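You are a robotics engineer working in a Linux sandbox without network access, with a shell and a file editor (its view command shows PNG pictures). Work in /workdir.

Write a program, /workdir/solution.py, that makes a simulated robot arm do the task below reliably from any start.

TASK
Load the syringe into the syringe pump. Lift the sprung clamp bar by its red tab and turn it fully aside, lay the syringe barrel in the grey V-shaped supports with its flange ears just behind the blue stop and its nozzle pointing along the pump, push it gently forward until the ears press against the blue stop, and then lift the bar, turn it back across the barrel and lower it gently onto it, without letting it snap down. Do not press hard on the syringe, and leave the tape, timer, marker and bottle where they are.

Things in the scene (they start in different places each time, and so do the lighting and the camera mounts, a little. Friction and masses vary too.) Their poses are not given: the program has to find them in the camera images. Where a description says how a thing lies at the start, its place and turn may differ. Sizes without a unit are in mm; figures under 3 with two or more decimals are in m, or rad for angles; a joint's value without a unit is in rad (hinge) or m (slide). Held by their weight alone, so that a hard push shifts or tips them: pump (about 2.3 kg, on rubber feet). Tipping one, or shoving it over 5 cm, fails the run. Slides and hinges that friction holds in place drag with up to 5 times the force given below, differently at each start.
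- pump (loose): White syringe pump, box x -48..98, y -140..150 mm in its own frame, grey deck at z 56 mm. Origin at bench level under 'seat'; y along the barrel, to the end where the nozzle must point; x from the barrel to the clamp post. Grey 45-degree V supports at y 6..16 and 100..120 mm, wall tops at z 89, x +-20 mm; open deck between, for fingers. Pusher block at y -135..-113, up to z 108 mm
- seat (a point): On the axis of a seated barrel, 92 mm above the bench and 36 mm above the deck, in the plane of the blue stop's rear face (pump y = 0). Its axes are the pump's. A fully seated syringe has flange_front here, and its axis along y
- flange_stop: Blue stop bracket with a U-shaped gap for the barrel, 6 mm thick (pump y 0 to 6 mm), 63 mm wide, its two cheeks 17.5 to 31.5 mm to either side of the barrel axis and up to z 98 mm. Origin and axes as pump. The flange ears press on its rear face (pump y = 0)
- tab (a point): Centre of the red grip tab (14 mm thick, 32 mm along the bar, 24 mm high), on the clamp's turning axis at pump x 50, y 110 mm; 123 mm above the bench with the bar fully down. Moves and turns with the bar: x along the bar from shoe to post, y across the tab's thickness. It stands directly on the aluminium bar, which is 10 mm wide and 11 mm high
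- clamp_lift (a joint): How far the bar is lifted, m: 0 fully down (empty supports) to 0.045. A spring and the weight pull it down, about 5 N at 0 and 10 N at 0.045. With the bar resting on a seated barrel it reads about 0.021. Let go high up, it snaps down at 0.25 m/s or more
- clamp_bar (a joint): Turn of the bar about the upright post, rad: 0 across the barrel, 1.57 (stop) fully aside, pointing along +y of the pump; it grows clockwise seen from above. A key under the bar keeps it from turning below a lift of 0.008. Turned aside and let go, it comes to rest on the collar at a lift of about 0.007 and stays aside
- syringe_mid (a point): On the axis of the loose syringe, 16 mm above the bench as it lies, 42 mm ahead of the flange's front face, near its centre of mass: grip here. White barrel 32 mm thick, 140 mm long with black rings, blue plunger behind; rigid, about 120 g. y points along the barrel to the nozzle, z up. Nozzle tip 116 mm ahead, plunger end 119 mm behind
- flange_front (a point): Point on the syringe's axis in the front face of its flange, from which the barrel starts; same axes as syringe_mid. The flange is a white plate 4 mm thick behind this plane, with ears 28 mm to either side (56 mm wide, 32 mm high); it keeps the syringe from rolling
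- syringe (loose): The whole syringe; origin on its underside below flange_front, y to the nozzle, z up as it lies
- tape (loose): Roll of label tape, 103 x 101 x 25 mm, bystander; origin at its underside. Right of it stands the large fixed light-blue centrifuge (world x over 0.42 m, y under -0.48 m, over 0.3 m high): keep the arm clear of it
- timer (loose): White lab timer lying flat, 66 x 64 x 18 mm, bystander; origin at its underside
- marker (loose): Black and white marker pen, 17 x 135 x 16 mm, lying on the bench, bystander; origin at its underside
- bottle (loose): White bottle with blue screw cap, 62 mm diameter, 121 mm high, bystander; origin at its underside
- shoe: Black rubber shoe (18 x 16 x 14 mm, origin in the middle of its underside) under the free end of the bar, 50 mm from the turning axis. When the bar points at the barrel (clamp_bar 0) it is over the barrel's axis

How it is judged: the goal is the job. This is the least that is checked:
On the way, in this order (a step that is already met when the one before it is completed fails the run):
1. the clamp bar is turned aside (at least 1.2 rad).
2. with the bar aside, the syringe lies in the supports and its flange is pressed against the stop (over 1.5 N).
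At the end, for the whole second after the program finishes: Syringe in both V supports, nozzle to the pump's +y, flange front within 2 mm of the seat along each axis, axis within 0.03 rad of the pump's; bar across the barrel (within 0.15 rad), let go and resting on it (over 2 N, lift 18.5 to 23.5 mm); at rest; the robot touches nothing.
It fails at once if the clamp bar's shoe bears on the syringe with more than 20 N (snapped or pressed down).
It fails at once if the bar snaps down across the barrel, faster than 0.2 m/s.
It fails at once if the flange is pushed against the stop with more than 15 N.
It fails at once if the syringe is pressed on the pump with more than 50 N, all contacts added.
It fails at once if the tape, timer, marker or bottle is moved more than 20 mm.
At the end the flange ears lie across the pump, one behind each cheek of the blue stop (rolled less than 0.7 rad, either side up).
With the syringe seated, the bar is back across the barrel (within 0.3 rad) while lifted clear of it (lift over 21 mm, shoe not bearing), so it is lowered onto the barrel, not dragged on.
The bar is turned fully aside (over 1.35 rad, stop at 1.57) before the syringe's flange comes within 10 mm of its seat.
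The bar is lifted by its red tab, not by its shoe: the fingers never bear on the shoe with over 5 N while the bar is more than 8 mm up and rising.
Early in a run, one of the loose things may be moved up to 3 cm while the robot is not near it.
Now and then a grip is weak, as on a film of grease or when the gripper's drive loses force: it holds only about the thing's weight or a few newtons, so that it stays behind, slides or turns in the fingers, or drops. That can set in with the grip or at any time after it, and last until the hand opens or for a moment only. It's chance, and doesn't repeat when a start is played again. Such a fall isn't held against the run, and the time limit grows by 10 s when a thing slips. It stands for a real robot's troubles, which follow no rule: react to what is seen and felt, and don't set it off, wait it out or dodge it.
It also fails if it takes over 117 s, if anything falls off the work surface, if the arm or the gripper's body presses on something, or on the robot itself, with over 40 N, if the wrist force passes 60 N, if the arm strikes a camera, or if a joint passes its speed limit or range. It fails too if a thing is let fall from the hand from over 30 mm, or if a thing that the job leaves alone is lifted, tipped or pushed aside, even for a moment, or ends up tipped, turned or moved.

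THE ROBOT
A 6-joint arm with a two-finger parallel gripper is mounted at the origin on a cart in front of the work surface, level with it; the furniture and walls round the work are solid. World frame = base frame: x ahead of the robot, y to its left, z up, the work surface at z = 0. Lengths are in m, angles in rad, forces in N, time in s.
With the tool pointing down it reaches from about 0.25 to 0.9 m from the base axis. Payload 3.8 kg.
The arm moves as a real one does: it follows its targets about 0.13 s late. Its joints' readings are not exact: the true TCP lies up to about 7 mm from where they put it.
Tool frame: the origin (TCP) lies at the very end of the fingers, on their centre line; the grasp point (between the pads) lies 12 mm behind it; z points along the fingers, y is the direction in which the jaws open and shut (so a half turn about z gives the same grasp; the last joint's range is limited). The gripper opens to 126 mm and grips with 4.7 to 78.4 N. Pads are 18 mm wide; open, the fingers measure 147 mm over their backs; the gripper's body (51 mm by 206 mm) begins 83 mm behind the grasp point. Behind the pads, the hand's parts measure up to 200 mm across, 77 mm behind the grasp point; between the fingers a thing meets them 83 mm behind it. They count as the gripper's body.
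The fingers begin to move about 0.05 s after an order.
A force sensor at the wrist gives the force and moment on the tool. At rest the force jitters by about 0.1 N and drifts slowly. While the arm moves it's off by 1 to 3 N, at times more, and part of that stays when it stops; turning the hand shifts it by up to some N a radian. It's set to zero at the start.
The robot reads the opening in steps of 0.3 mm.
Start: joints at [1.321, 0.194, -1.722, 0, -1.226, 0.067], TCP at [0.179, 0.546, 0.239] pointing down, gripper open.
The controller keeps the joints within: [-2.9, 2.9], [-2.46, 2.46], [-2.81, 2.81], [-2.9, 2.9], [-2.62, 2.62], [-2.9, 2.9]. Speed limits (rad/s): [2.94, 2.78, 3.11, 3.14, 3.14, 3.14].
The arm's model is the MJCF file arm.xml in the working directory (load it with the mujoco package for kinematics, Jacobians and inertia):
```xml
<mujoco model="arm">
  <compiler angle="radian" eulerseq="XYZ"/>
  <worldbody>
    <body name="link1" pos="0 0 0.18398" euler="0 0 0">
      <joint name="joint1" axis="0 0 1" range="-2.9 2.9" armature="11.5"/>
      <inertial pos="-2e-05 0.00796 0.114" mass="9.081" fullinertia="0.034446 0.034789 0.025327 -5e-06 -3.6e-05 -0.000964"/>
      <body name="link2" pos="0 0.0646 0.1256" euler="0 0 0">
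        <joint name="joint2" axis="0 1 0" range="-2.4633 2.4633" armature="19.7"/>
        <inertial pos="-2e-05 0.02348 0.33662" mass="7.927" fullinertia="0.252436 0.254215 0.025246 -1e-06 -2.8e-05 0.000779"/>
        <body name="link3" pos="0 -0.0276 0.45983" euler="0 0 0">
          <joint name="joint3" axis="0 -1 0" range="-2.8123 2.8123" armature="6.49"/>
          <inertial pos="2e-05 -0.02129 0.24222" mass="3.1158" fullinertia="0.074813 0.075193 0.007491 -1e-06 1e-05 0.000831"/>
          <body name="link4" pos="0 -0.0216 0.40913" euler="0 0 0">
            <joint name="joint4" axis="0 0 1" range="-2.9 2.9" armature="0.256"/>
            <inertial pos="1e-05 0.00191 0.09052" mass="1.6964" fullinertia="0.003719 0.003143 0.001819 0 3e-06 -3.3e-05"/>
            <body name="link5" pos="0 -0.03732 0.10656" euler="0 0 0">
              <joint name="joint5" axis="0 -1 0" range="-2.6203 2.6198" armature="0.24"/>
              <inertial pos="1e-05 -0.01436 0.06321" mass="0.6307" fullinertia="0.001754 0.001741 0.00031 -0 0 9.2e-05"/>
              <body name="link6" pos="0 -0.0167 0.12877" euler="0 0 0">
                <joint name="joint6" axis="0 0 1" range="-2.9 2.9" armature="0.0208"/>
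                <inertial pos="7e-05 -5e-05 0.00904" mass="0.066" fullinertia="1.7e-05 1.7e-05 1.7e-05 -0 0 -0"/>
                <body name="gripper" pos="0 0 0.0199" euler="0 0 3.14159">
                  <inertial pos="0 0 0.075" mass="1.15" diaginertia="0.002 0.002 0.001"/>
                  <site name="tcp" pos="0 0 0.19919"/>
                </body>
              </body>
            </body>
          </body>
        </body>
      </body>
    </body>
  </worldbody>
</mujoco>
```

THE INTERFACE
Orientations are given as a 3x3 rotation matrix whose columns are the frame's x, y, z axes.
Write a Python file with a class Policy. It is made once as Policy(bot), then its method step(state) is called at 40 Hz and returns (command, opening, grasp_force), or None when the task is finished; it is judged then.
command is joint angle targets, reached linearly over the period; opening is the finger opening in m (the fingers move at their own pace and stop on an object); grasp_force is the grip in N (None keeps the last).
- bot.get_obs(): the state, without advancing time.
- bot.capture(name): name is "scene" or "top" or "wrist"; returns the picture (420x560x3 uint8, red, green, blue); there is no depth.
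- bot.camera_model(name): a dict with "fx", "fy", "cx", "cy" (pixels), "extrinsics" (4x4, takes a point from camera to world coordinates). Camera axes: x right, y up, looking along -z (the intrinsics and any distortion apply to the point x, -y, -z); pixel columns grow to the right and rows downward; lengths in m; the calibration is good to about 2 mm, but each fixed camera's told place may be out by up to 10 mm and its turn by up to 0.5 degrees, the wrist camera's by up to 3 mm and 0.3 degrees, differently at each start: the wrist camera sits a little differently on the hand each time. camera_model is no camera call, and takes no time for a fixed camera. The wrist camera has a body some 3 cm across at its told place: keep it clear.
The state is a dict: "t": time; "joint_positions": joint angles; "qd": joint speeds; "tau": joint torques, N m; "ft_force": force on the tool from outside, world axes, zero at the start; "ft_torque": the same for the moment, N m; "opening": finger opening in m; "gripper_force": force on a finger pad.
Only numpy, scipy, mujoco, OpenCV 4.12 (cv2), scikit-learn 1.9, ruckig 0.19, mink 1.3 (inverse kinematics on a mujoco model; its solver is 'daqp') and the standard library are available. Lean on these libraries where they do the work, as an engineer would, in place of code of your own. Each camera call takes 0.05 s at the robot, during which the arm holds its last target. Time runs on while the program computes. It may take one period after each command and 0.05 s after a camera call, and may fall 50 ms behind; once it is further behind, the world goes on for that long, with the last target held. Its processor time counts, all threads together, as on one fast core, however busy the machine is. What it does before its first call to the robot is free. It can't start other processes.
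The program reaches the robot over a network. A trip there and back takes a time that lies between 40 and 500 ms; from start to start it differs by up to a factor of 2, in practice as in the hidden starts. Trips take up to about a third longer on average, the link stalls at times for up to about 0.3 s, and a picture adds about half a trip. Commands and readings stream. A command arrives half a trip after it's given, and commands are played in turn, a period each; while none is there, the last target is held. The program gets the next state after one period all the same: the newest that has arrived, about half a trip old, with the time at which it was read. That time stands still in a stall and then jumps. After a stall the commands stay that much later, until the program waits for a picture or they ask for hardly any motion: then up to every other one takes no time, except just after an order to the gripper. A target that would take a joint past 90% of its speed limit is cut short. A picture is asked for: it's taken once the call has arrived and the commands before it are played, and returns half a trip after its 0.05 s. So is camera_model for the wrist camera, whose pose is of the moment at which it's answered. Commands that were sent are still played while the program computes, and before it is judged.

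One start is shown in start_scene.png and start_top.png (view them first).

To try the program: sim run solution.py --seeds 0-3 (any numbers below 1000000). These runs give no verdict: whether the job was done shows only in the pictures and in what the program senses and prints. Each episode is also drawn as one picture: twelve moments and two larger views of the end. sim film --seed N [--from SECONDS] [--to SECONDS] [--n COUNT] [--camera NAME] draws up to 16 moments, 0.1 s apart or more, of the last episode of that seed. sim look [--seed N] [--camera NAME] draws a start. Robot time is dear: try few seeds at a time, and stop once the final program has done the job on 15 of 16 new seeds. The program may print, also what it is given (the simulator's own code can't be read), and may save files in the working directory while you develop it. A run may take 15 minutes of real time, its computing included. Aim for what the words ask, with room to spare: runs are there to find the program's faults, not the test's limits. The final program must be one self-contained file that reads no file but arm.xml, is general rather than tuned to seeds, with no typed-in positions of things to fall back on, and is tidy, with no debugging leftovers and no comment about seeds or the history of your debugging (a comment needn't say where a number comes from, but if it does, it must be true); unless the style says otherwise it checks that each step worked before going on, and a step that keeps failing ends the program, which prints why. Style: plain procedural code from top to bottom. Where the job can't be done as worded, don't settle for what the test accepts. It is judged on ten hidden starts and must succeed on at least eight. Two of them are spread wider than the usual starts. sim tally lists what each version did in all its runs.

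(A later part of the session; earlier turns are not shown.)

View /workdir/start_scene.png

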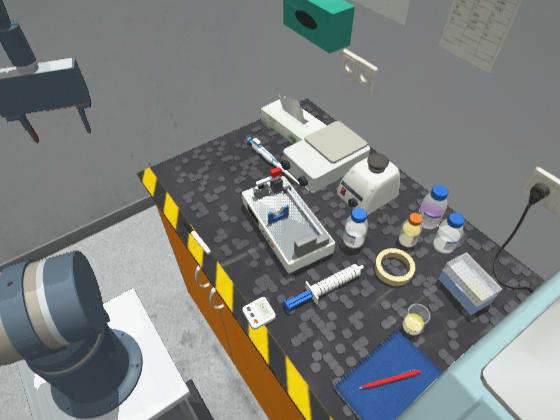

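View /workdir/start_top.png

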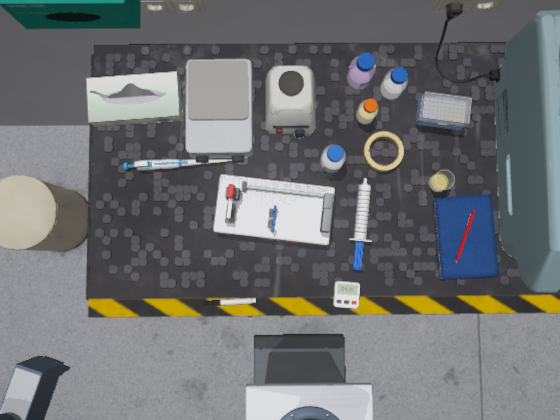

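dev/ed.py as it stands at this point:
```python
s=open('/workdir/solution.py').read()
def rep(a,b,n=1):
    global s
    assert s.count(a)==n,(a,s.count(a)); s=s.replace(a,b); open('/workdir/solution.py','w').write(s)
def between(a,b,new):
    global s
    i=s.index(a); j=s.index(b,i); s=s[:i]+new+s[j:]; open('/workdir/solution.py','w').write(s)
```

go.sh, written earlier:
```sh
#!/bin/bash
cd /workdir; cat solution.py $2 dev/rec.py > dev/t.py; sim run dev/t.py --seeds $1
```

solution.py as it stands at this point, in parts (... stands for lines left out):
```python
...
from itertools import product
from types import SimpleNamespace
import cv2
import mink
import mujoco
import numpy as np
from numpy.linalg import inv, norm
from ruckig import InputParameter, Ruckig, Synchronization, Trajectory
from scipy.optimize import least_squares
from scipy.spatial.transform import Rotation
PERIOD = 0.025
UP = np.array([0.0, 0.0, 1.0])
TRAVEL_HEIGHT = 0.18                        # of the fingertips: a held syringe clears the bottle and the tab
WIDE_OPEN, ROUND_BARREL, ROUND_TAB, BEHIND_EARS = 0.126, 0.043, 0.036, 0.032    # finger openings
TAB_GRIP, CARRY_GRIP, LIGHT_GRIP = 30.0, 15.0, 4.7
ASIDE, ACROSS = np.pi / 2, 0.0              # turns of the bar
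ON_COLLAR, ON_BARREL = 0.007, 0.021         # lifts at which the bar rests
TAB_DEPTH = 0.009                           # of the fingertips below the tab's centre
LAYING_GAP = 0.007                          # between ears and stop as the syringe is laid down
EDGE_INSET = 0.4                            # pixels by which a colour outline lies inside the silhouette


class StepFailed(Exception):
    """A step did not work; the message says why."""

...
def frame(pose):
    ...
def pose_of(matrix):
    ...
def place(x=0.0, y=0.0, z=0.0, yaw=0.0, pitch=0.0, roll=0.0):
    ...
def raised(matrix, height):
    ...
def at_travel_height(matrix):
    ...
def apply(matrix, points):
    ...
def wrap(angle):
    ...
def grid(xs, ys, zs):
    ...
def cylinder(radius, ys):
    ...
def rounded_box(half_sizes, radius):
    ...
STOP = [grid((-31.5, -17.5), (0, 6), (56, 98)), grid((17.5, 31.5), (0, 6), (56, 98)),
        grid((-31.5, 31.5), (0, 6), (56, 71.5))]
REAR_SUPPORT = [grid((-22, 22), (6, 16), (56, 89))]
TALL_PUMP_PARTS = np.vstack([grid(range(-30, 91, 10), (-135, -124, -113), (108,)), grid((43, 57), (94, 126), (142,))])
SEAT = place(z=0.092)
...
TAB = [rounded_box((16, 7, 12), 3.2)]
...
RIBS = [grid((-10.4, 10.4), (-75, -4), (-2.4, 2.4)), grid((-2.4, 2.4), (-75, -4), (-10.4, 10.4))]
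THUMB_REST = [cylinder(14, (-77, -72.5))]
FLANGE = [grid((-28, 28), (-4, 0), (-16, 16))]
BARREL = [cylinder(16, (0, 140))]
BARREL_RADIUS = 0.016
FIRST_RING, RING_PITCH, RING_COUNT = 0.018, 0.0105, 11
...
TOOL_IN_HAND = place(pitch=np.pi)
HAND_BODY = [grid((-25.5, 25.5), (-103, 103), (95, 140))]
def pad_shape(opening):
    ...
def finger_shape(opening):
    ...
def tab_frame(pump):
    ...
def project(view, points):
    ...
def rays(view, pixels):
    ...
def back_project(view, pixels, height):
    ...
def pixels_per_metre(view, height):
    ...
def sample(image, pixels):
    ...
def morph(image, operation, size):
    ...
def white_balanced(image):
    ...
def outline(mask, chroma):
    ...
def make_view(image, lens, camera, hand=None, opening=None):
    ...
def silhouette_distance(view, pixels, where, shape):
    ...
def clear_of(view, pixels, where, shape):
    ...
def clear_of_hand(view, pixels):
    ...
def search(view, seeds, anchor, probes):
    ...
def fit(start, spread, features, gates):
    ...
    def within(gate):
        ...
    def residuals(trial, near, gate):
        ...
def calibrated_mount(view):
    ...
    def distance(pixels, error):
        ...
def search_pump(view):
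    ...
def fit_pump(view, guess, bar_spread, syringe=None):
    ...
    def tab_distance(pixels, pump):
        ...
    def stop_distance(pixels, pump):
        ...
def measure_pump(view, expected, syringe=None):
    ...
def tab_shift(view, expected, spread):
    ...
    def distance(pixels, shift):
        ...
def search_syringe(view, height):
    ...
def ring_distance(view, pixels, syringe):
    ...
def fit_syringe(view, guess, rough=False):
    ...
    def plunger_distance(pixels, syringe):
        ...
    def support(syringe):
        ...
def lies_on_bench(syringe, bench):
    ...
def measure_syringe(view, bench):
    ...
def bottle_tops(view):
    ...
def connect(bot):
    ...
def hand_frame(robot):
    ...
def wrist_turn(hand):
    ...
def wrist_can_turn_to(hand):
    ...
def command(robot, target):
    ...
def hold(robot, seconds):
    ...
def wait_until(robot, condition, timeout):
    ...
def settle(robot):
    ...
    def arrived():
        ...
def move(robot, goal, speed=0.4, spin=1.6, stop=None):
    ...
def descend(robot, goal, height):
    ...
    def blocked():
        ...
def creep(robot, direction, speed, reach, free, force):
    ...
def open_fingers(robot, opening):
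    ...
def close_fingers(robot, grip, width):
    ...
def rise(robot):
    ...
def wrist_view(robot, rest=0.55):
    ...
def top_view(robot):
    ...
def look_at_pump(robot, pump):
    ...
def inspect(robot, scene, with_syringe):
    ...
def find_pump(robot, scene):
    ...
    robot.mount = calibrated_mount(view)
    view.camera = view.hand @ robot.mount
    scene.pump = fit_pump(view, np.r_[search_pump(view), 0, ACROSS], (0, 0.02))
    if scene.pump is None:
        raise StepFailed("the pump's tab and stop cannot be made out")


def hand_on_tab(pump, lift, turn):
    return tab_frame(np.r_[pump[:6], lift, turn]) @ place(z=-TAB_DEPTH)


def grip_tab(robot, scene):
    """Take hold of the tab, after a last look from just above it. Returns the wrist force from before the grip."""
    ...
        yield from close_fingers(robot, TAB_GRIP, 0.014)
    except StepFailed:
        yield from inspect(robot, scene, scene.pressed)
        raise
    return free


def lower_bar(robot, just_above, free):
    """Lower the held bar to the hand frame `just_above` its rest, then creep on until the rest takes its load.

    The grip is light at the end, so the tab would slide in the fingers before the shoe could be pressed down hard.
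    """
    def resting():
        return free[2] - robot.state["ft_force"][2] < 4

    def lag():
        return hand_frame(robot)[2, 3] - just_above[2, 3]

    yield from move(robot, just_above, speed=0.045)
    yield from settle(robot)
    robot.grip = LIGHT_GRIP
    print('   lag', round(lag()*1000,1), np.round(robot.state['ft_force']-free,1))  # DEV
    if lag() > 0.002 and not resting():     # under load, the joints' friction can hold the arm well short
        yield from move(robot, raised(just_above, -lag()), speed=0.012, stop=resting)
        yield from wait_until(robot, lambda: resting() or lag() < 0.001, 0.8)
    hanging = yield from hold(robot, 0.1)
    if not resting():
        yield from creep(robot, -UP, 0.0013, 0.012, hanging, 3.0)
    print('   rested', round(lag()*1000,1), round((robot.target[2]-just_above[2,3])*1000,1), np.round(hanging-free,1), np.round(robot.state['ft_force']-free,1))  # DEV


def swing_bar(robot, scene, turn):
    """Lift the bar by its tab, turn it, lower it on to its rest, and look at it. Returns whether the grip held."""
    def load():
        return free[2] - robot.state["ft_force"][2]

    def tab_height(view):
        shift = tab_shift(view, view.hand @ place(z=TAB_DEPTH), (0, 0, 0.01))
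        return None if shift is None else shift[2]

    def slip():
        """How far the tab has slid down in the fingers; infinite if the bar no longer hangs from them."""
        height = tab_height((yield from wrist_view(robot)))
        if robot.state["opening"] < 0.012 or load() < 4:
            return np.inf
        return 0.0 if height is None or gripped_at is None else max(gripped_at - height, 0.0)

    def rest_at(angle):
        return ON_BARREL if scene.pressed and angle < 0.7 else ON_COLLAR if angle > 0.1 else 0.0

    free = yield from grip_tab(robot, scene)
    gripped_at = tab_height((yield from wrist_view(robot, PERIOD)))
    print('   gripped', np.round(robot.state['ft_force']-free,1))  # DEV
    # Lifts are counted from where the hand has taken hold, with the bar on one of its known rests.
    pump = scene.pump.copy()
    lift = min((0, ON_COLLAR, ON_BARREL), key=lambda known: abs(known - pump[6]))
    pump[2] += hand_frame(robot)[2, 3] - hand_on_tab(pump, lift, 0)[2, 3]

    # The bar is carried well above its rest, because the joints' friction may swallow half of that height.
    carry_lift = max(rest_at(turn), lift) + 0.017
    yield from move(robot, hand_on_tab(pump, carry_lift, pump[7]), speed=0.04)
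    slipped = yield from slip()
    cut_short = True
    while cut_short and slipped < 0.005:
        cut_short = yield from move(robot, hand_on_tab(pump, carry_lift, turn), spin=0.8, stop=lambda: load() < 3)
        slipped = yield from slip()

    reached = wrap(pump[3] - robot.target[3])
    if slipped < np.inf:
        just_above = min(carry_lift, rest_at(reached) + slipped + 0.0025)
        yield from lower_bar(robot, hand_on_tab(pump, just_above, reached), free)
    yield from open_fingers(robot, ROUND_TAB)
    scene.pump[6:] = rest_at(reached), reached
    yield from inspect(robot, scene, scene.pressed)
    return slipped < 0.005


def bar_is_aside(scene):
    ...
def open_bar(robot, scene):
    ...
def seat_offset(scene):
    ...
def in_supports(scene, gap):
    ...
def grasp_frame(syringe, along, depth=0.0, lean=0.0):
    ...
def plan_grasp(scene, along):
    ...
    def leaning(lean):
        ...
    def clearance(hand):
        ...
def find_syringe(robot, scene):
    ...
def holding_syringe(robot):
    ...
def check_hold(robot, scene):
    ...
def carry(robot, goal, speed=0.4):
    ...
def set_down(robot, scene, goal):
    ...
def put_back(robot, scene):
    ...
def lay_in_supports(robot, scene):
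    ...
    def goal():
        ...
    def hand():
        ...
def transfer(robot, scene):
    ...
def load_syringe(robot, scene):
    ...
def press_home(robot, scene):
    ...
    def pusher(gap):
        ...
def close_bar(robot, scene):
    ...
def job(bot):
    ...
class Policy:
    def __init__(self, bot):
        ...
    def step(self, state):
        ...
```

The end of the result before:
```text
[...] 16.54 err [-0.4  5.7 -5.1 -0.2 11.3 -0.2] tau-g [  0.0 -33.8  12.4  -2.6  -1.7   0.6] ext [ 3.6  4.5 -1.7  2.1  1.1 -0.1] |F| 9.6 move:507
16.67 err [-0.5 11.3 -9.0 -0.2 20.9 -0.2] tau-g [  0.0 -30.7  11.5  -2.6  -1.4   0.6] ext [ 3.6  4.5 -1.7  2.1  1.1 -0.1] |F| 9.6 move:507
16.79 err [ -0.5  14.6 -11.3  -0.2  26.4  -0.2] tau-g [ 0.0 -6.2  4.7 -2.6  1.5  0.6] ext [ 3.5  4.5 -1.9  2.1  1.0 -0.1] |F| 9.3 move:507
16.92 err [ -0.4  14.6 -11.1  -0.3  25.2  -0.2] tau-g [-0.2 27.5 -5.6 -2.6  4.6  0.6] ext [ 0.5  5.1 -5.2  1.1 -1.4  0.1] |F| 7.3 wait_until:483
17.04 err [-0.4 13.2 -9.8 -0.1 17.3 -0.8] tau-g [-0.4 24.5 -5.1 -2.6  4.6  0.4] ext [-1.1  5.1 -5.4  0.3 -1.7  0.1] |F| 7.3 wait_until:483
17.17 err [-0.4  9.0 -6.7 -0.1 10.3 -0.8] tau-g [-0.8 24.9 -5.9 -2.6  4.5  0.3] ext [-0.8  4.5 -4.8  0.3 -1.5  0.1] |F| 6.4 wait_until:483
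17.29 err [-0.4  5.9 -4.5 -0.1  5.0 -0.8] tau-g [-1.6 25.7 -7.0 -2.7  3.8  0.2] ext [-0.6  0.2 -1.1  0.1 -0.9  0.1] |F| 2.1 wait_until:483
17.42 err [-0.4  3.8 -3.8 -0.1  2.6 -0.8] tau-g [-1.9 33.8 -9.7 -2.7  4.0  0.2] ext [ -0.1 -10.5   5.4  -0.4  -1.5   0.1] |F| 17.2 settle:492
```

```bash
cd /workdir && python - <<'E'
import sys; sys.path.insert(0,'dev')
from ed import *
between("def lower_bar","def swing_bar",'''def lower_bar(robot, just_above, free):
    """Lower the held bar to the hand frame `just_above` its rest, then creep on until the rest takes its load.

    The grip is light for the creep, so the tab would slide in the fingers before the shoe could be pressed down hard.
    """
    yield from move(robot, just_above, speed=0.045)
    # A sideways load holds the arm well short of its target, and it would lunge once that eased. So give way to it.
    for _ in range(round(4.0 / PERIOD)):
        if hand_frame(robot)[2, 3] < just_above[2, 3] + 0.001:
            break
        sideways = (robot.state["ft_force"] - free)[:2]
        yield from command(robot, robot.target + np.r_[GIVE * PERIOD * sideways, 0, 0, 0, 0])
    robot.grip = LIGHT_GRIP
    hanging = yield from hold(robot, 0.2)
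    print('   lag', round((hand_frame(robot)[2,3]-just_above[2,3])*1000,1), _, np.round((robot.target[:2]-just_above[:2,3])*1000,1), np.round(hanging-free,1))  # DEV
    if free[2] - hanging[2] > 4:
        yield from creep(robot, -UP, 0.0013, 0.02, hanging, 3.0)
    print('   rested', round((hand_frame(robot)[2,3]-just_above[2,3])*1000,1), round((robot.target[2]-just_above[2,3])*1000,1), np.round(robot.state['ft_force']-free,1))  # DEV


''')
rep('''LAYING_GAP =''','''GIVE = 0.0003                               # m/s at which the hand gives way to each newton of sideways load
LAYING_GAP =''')
rep('''    def rest_at(angle):
        return ON_BARREL if scene.pressed and angle < 0.7 else ON_COLLAR if angle > 0.1 else 0.0

''','')
rep('''def hand_on_tab(''','''def rest_lift(scene, turn):
    """The highest lift at which the bar can come to rest at a turn."""
    if scene.pressed and turn < 1.05:
        return ON_BARREL
    return ON_COLLAR if turn > 0.1 else 0.0


def hand_on_tab(''')
rep('''    # Lifts are counted from where the hand has taken hold, with the bar on one of its known rests.
    pump = scene.pump.copy()
    lift = min((0, ON_COLLAR, ON_BARREL), key=lambda known: abs(known - pump[6]))
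''','''    # Lifts are counted from where the hand has taken hold; the bar's rests are known better than a picture tells them.
    pump = scene.pump.copy()
    lift = min(rest_lift(scene, pump[7]), pump[6] + 0.003)
''')
rep("rest_at(turn)","rest_lift(scene, turn)")
rep("rest_at(reached)","rest_lift(scene, reached)",2)
E
dev/go.sh 20,22,25,30
```

```text
seed 20: ran (69.0 s, 1.57 s of it while the program computed)
  peaks (forces smoothed over 0.04 s; joint_speed as a share of its limit): {'wrist_N': 12.05, 'joint_speed': 0.78}
  printed:
       pump [463.9 267.3   5.4  14.9   0.    0.    0.    0.7] 155 175
      2.7 s  find pump: done
       tab [ 0.8 -0.3  1.9] 145
       tab [ 0.   0.  -0.9] 52
       gripped [ 0.3 -4.4  1.5]
       tab [ 0.  0. -1.] 54
       tab [ 0.   0.  -1.1] 60
       lag 0.7 15 [0.2 0.2] [ 2.8  3.3 -6.2]
       rested -2.5 -3.6 [ 4.   2.5 -2.8]
       pump [ 464.4  267.6    4.3   15.4    0.     0.     7.3 1567.1] 131 176
     17.9 s  open bar: done
       search 2.99
       search 2.88
       syringe [ 575.5 -179.8   21.  2324.3    0.     0. ] 137 470 413 687
       grasp 0.044 [132, 132, 132, 132, 132, 132, 132] 1.04
       syringe [ 575.4 -179.5  188.7 2325.1    0.    -1. ] 271 534 607 914
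       held [  43.8   -0.1    9.5 1570.9   -0.5    0. ] [-0.1  0.2 -1.5  0.1 -0.5  0. ]
       syringe [395.9 299.4 189.4  14.3   0.   -0.2] 271 552 663 961
       held [  43.7   -0.2    9.4 1569.9   -0.3   -0. ] [-0.1  0.1 -0.1 -1.   0.2  0. ]
       pump [ 464.8  268.6    3.4   15.5    0.     0.     8.4 1564.8] 135 183
       syringe [464.8 261.3 119.3  15.1   0.    1.1] 269 559 647 956
       held [  43.5   -0.2    9.  1569.8    0.8   -0. ] [ 0.   0.2 -0.4 -0.1  1.1  0. ]
       landed True -0.5 [-0.7 -0.2  3.2]
       syringe [465.  260.8  97.3  15.3   0.    0. ] 187 753 711 1042
       pump [ 464.8  267.9    3.5   15.8    0.     0.     8.9 1567.5] 132 85
       in seat [ 0.1 -7.1  1.8 -0.5  0.   0. ]
     40.0 s  load syringe: done
       pressed 5.2 [ 0.9 -0.2  0.2]
       syringe [464.9 268.3  97.7  14.8   0.   -0. ] 188 761 710 1092
       pump [ 464.9  267.9    3.7   16.2    0.     0.     8.6 1569.8] 133 48
       in seat [ 0.   0.4  1.9 -1.3  0.  -0. ]
     51.4 s  press home: done
       tab [1.6 0.4 1.2] 146
       tab [ 0.   0.  -0.7] 60
       gripped [ 1.4 -1.3 -0.2]
       tab [ 0.  0. -0.] 59
       tab [0.  0.  0.3] 55
       lag 0.6 40 [-0.5 -0.5] [ 3.9  4.2 -7.9]
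       rested -2.3 -3.6 [ 4.1  5.7 -4.5]
       syringe [464.9 269.8  96.8   9.4   0.   -0. ] 154 650 601 905
       pump [464.8 269.2   4.4  10.2   0.    0.   22.    0.3] 170 49
       in seat [ 0.2  0.6  0.4 -0.8  0.  -0. ]
     67.4 s  close bar: done
    The syringe is loaded and clamped.
    saved data/r_2227101.pkl
seed 22: ran (70.1 s, 1.3 s of it while the program computed)
  peaks (forces smoothed over 0.04 s; joint_speed as a share of its limit): {'wrist_N': 12.37, 'joint_speed': 0.7}
  printed:
       pump [503.3 169.2   5.   72.1   0.    0.    0.   -0.1] 152 171
      2.8 s  find pump: done
       tab [ 0.9 -0.7  1.7] 144
       tab [ 0.   0.  -1.1] 46
       gripped [ 1.2 -9.8  2.4]
       tab [ 0.  0. -1.] 59
       tab [ 0.   0.  -0.8] 60
       lag 0.6 33 [-1.  0.] [ 1.3  3.3 -6.3]
       rested -2.3 -3.3 [ 4.4  3.9 -2.9]
       pump [ 502.7  169.     4.6   71.6    0.     0.     7.1 1579.7] 131 176
     18.2 s  open bar: done
       search 2.97
       search 2.96
       syringe [ 498.8 -248.2   19.6 1651.1    0.     0. ] 135 517 466 708
       grasp 0.044 [167, 167, 167, 158, 167, 147, 167] 0.51
       syringe [ 497.3 -248.2  189.2 1648.8    0.    -0.4] 267 511 601 892
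       held [  42.6   -0.2    9.7 1568.3   -0.7   -0. ] [-0.2  1.4 -1.3 -2.5 -0.7 -0. ]
       syringe [432.1 196.6 189.7  72.6   0.    0.4] 267 520 646 917
       held [  42.7   -0.3    9.8 1569.     0.2   -0. ] [-0.  -0.   0.1  0.8  0.8 -0. ]
       pump [ 503.3  170.5    4.1   72.1    0.     0.     7.8 1572.4] 131 180
       syringe [503.4 163.8 119.3  72.8   0.    1.6] 263 530 635 905
       held [  42.2   -0.3    8.8 1569.9    0.6   -0. ] [-0.1  0.4 -1.   0.9  0.4 -0. ]
       landed False -6.2 [-1.  -0.3  0. ]
       syringe [503.9 161.9  97.1  70.2   0.    0. ] 186 802 733 1095
       pump [ 503.3  169.5    4.    71.2    0.     0.     8.3 1579.4] 130 84
       in seat [ 0.1 -7.6  1.1 -1.   0.   0. ]
     41.1 s  load syringe: done
       pressed 5.7 [ 0.5 -0.3 -0.1]
       syringe [503.  170.3  96.5  70.8   0.    0. ] 184 818 782 1156
       pump [ 503.   169.6    3.8   72.2    0.     0.     8.2 1579.6] 131 47
       in seat [ 0.   0.6  0.6 -1.4  0.   0. ]
     53.3 s  press home: done
       tab [0.9 0.5 0.9] 145
       tab [ 0.   0.  -1.2] 59
       gripped [ 3.1 -2.9 -0.3]
       tab [ 0.   0.  -0.4] 51
       tab [ 0.   0.  -0.4] 51
       lag 0.4 36 [-1.1 -1. ] [-2.3  0.5 -7.3]
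       rested -2.4 -3.1 [ 2.2  5.5 -4.1]
       syringe [502.5 170.6  96.   67.3   0.    0. ] 152 674 658 936
       pump [502.5 170.    3.9  72.1   0.    0.   22.5  -3.3] 167 51
       in seat [ 0.1  0.6  0.2 -4.7  0.   0. ]
     68.6 s  close bar: done
    The syringe is loaded and clamped.
    saved data/r_2227227.pkl
seed 25: ran (110.3 s, 2.48 s of it while the program computed)
  peaks (forces smoothed over 0.04 s; joint_speed as a share of its limit): {'wrist_N': 11.57, 'joint_speed': 0.66}
  printed:
       pump [514.3 136.9   5.4 -45.    0.    0.    0.   -0.3] 157 174
      2.8 s  find pump: done
       tab [-7.9  4.5  1.5] 44
       pump [499.4 156.5   4.1 -51.4   0.    0.    1.7  -6.4] 153 175
      6.5 s  open bar: the tab is no longer where it was seen
       tab [ 1.  -0.3  1.6] 144
       tab [ 0.   0.  -0.8] 58
       gripped [ 0.1 -6.5  1.6]
       tab [ 0.   0.  -0.6] 61
       tab [ 0.   0.  -0.9] 60
       lag 0.5 49 [ 0.2 -0.5] [ 5.9  2.1 -6.2]
       rested -2.4 -3.6 [ 4.9  2.5 -3.1]
       pump [ 500.4  157.     4.   -51.     0.     0.     8.  1573.9] 131 176
     22.4 s  open bar: done
       search 2.99
       search 2.92
       syringe [  464.2  -226.8    21.8 -1700.1     0.      0. ] 87 492 431 661
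       grasp 0.044 [104, 104, 104, 104, 104, 104, 104] 0.22
       syringe [  463.8  -226.5   190.  -1696.2     0.      0.3] 0 1167 1282 1289
       held [  -44.3    -0.     10.5 -1567.      1.     -0. ] [ 0.  -0.3 -0.5  3.8  1.  -0. ]
       syringe [430.4 123.7 190.7 -54.2   0.   -0.2] 0 1214 1432 1372
       held [  -33.8     0.3    10.5 -1570.2     1.5     0. ] [-0.3 10.5 -0.  -3.3  0.5  0. ]
       landed True -0.8 [0.  0.  5.7]
     42.5 s  load syringe: the syringe is sliding in the fingers
       search 2.92
       syringe [  454.4  -225.5    21.  -1702.8     0.      0. ] 84 475 418 620
       grasp 0.044 [114, 114, 114, 114, 114, 114, 114] 0.22
       syringe [  454.1  -225.5   190.6 -1698.7     0.      0.2] 0 1214 1324 1333
       held [  -44.1    -0.1    11.2 -1566.9     0.9    -0. ] [ 0.1 -0.1  0.2  3.9  0.9 -0. ]
       syringe [429.2 113.6 191.1 -56.7   0.    0.6] 0 1212 1472 1398
       held [  -44.2     0.4    11.1 -1571.9     0.4    -0. ] [-0.5 -0.1 -0.1 -5.  -0.6 -0. ]
       pump [ 500.3  157.3    3.   -50.7    0.     0.     9.5 1571. ] 182 74
       syringe [500.8 160.4 119.3 -44.5   0.    1. ] 0 1235 1390 1363
       held [  -33.6    -0.     11.1 -1566.3     1.9    -0. ] [ 0.5 10.6  0.1  5.6  1.6 -0. ]
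       landed True 4.3 [0.4 0.1 3.9]
     61.9 s  load syringe: the syringe is sliding in the fingers
       search 2.93
       syringe [  454.7  -224.8    20.6 -1709.4     0.      0. ] 83 489 426 635
       grasp 0.044 [113, 113, 113, 113, 113, 113, 113] 0.22
       syringe [  454.5  -224.6   190.9 -1706.9     0.      0.4] 0 1168 1308 1287
       held [  -44.      0.1    11.7 -1568.1     1.4    -0. ] [-0.1  0.   0.7  2.6  1.4 -0. ]
       syringe [430.1 113.7 192.  -52.1   0.   -0.3] 0 1236 1463 1379
       held [  -44.      0.1    11.7 -1569.4     1.4    -0. ] [-0.  -0.   0.  -1.3  0.   0. ]
       pump [ 501.   157.4    2.8  -48.7    0.     0.    10.2 1572.8] 183 75
       syringe [500.5 150.3 118.9 -46.8   0.    1.4] 0 1227 1388 1341
       held [  -43.9    -0.     11.7 -1567.6     2.2    -0. ] [ 0.2  0.  -0.   1.8  0.8 -0. ]
       landed True 2.5 [-0.4  0.1  3.1]
       syringe [500.9 151.4  97.3 -49.6   0.    0. ] 208 763 751 1077
       pump [ 500.9  157.5    2.7  -51.2    0.     0.     9.8 1576.6] 133 86
       in seat [ 0.3 -6.1  2.7  1.6  0.   0. ]
     81.7 s  load syringe: done
       pressed 5.7 [ 0.7 -0.3  0.1]
       syringe [501.2 157.7  97.  -50.7   0.   -0. ] 185 740 702 1067
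       pump [ 500.9  157.2    3.1  -50.8    0.     0.     9.5 1573.6] 132 49
       in seat [ 0.2  0.5  1.9  0.2  0.  -0. ]
     93.2 s  press home: done
       tab [1.1 0.2 2. ] 145
       tab [0.  0.  0.5] 59
       gripped [-0.5  0.5 -0.1]
       tab [0.  0.  0.1] 59
       tab [0. 0. 1.] 56
       lag 0.5 39 [0.1 0. ] [ 4.   3.8 -7.1]
       rested -2.4 -3.4 [ 4.5  3.3 -3. ]
       syringe [501.7 158.9  96.5 -52.5   0.   -0. ] 154 634 614 910
       pump [501.4 158.3   3.9 -52.7   0.    0.   22.8  -5.6] 170 52
       in seat [ 0.3  0.6  0.6  0.3  0.  -0. ]
    108.7 s  close bar: done
    The syringe is loaded and clamped.
    saved data/r_2227482.pkl
seed 30: ran (74.58 s, 1.43 s of it while the program computed)
  peaks (forces smoothed over 0.04 s; joint_speed as a share of its limit): {'wrist_N': 11.88, 'joint_speed': 0.72}
  printed:
       pump [514.9 286.8   5.7  45.2   0.    0.    0.   -0.7] 158 176
      3.0 s  find pump: done
       tab [ 0.8 -1.   1.3] 142
       tab [ 0.   0.  -0.7] 46
       gripped [  0.9 -11.5   3.3]
       tab [ 0.   0.  -0.7] 52
       tab [ 0.   0.  -0.9] 60
       lag 0.6 21 [-0.5 -0.3] [-0.4 -0.1 -6. ]
       rested -2.5 -3.8 [ 0.8  4.9 -2.7]
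       pump [ 514.6  286.1    5.    46.3    0.     0.     7.2 1574.7] 130 176
     19.7 s  open bar: done
       search 3.0
       search 2.98
       syringe [ 453.7 -123.    19.6 2910.4    0.     0. ] 132 446 395 661
       grasp 0.044 [108, 108, 108, 111, 108, 111, 108] 1.62
       syringe [ 453.3 -124.6  189.4 2913.1    0.    -0.1] 265 460 535 827
       held [  42.2   -0.1    9.5 1573.6    0.1   -0. ] [-0.1  1.8 -1.5  2.8  0.1 -0. ]
       syringe [445.1 316.  189.4  45.    0.    0.1] 265 509 593 881
       held [  42.2   -0.1    9.4 1572.     0.1   -0. ] [ 0.   0.  -0.1 -1.5 -0.  -0. ]
       pump [ 514.6  287.1    5.5   44.8    0.     0.     7.6 1565. ] 132 176
       syringe [514.9 279.9 121.   47.2   0.    0.7] 263 504 581 877
       held [  41.8   -0.2    8.6 1574.     1.9   -0. ] [-0.1  0.3 -0.7  2.   1.8 -0. ]
       landed True 0.9 [ 0.  -0.5  3.4]
       syringe [515.5 279.1  97.4  45.7   0.    0. ] 185 760 682 1037
       pump [ 515.1  286.6    5.3   46.6    0.     0.     7.6 1574.9] 132 89
       in seat [ 0.  -7.5  0.1 -0.9  0.   0. ]
     43.0 s  load syringe: done
       pressed 4.7 [ 0.3 -0.2 -0. ]
       syringe [515.2 287.2  97.5  45.5   0.    0. ] 184 762 743 1090
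       pump [ 515.1  286.6    4.9   46.2    0.     0.     8.1 1574.1] 131 48
       in seat [ 0.1  0.6  0.7 -0.7  0.   0. ]
     55.4 s  press home: done
       tab [0.7 0.1 1.1] 144
       tab [0.  0.  0.5] 57
       gripped [ 0.9 -1.6 -0.1]
       tab [0.  0.  0.9] 57
       tab [0. 0. 1.] 56
       lag 0.1 67 [0.1 0.3] [ 3.8  6.  -7.5]
       rested -2.4 -3.4 [ 1.4  5.5 -4.1]
       syringe [515.7 288.4  97.4  39.2   0.   -0. ] 154 663 614 927
       pump [515.5 287.9   4.9  47.5   0.    0.   21.9  -1.4] 168 51
       in seat [ 0.2  0.5  0.5 -8.3  0.  -0. ]
     73.0 s  close bar: done
    The syringe is loaded and clamped.
    saved data/r_2227171.pkl
seed 20 drawn, picture: /workdir/pics/film_15_20.png
seed 22 drawn, picture: /workdir/pics/film_15_22.png
seed 25 drawn, picture: /workdir/pics/film_15_25.png
seed 30 drawn, picture: /workdir/pics/film_15_30.png
4 run
```

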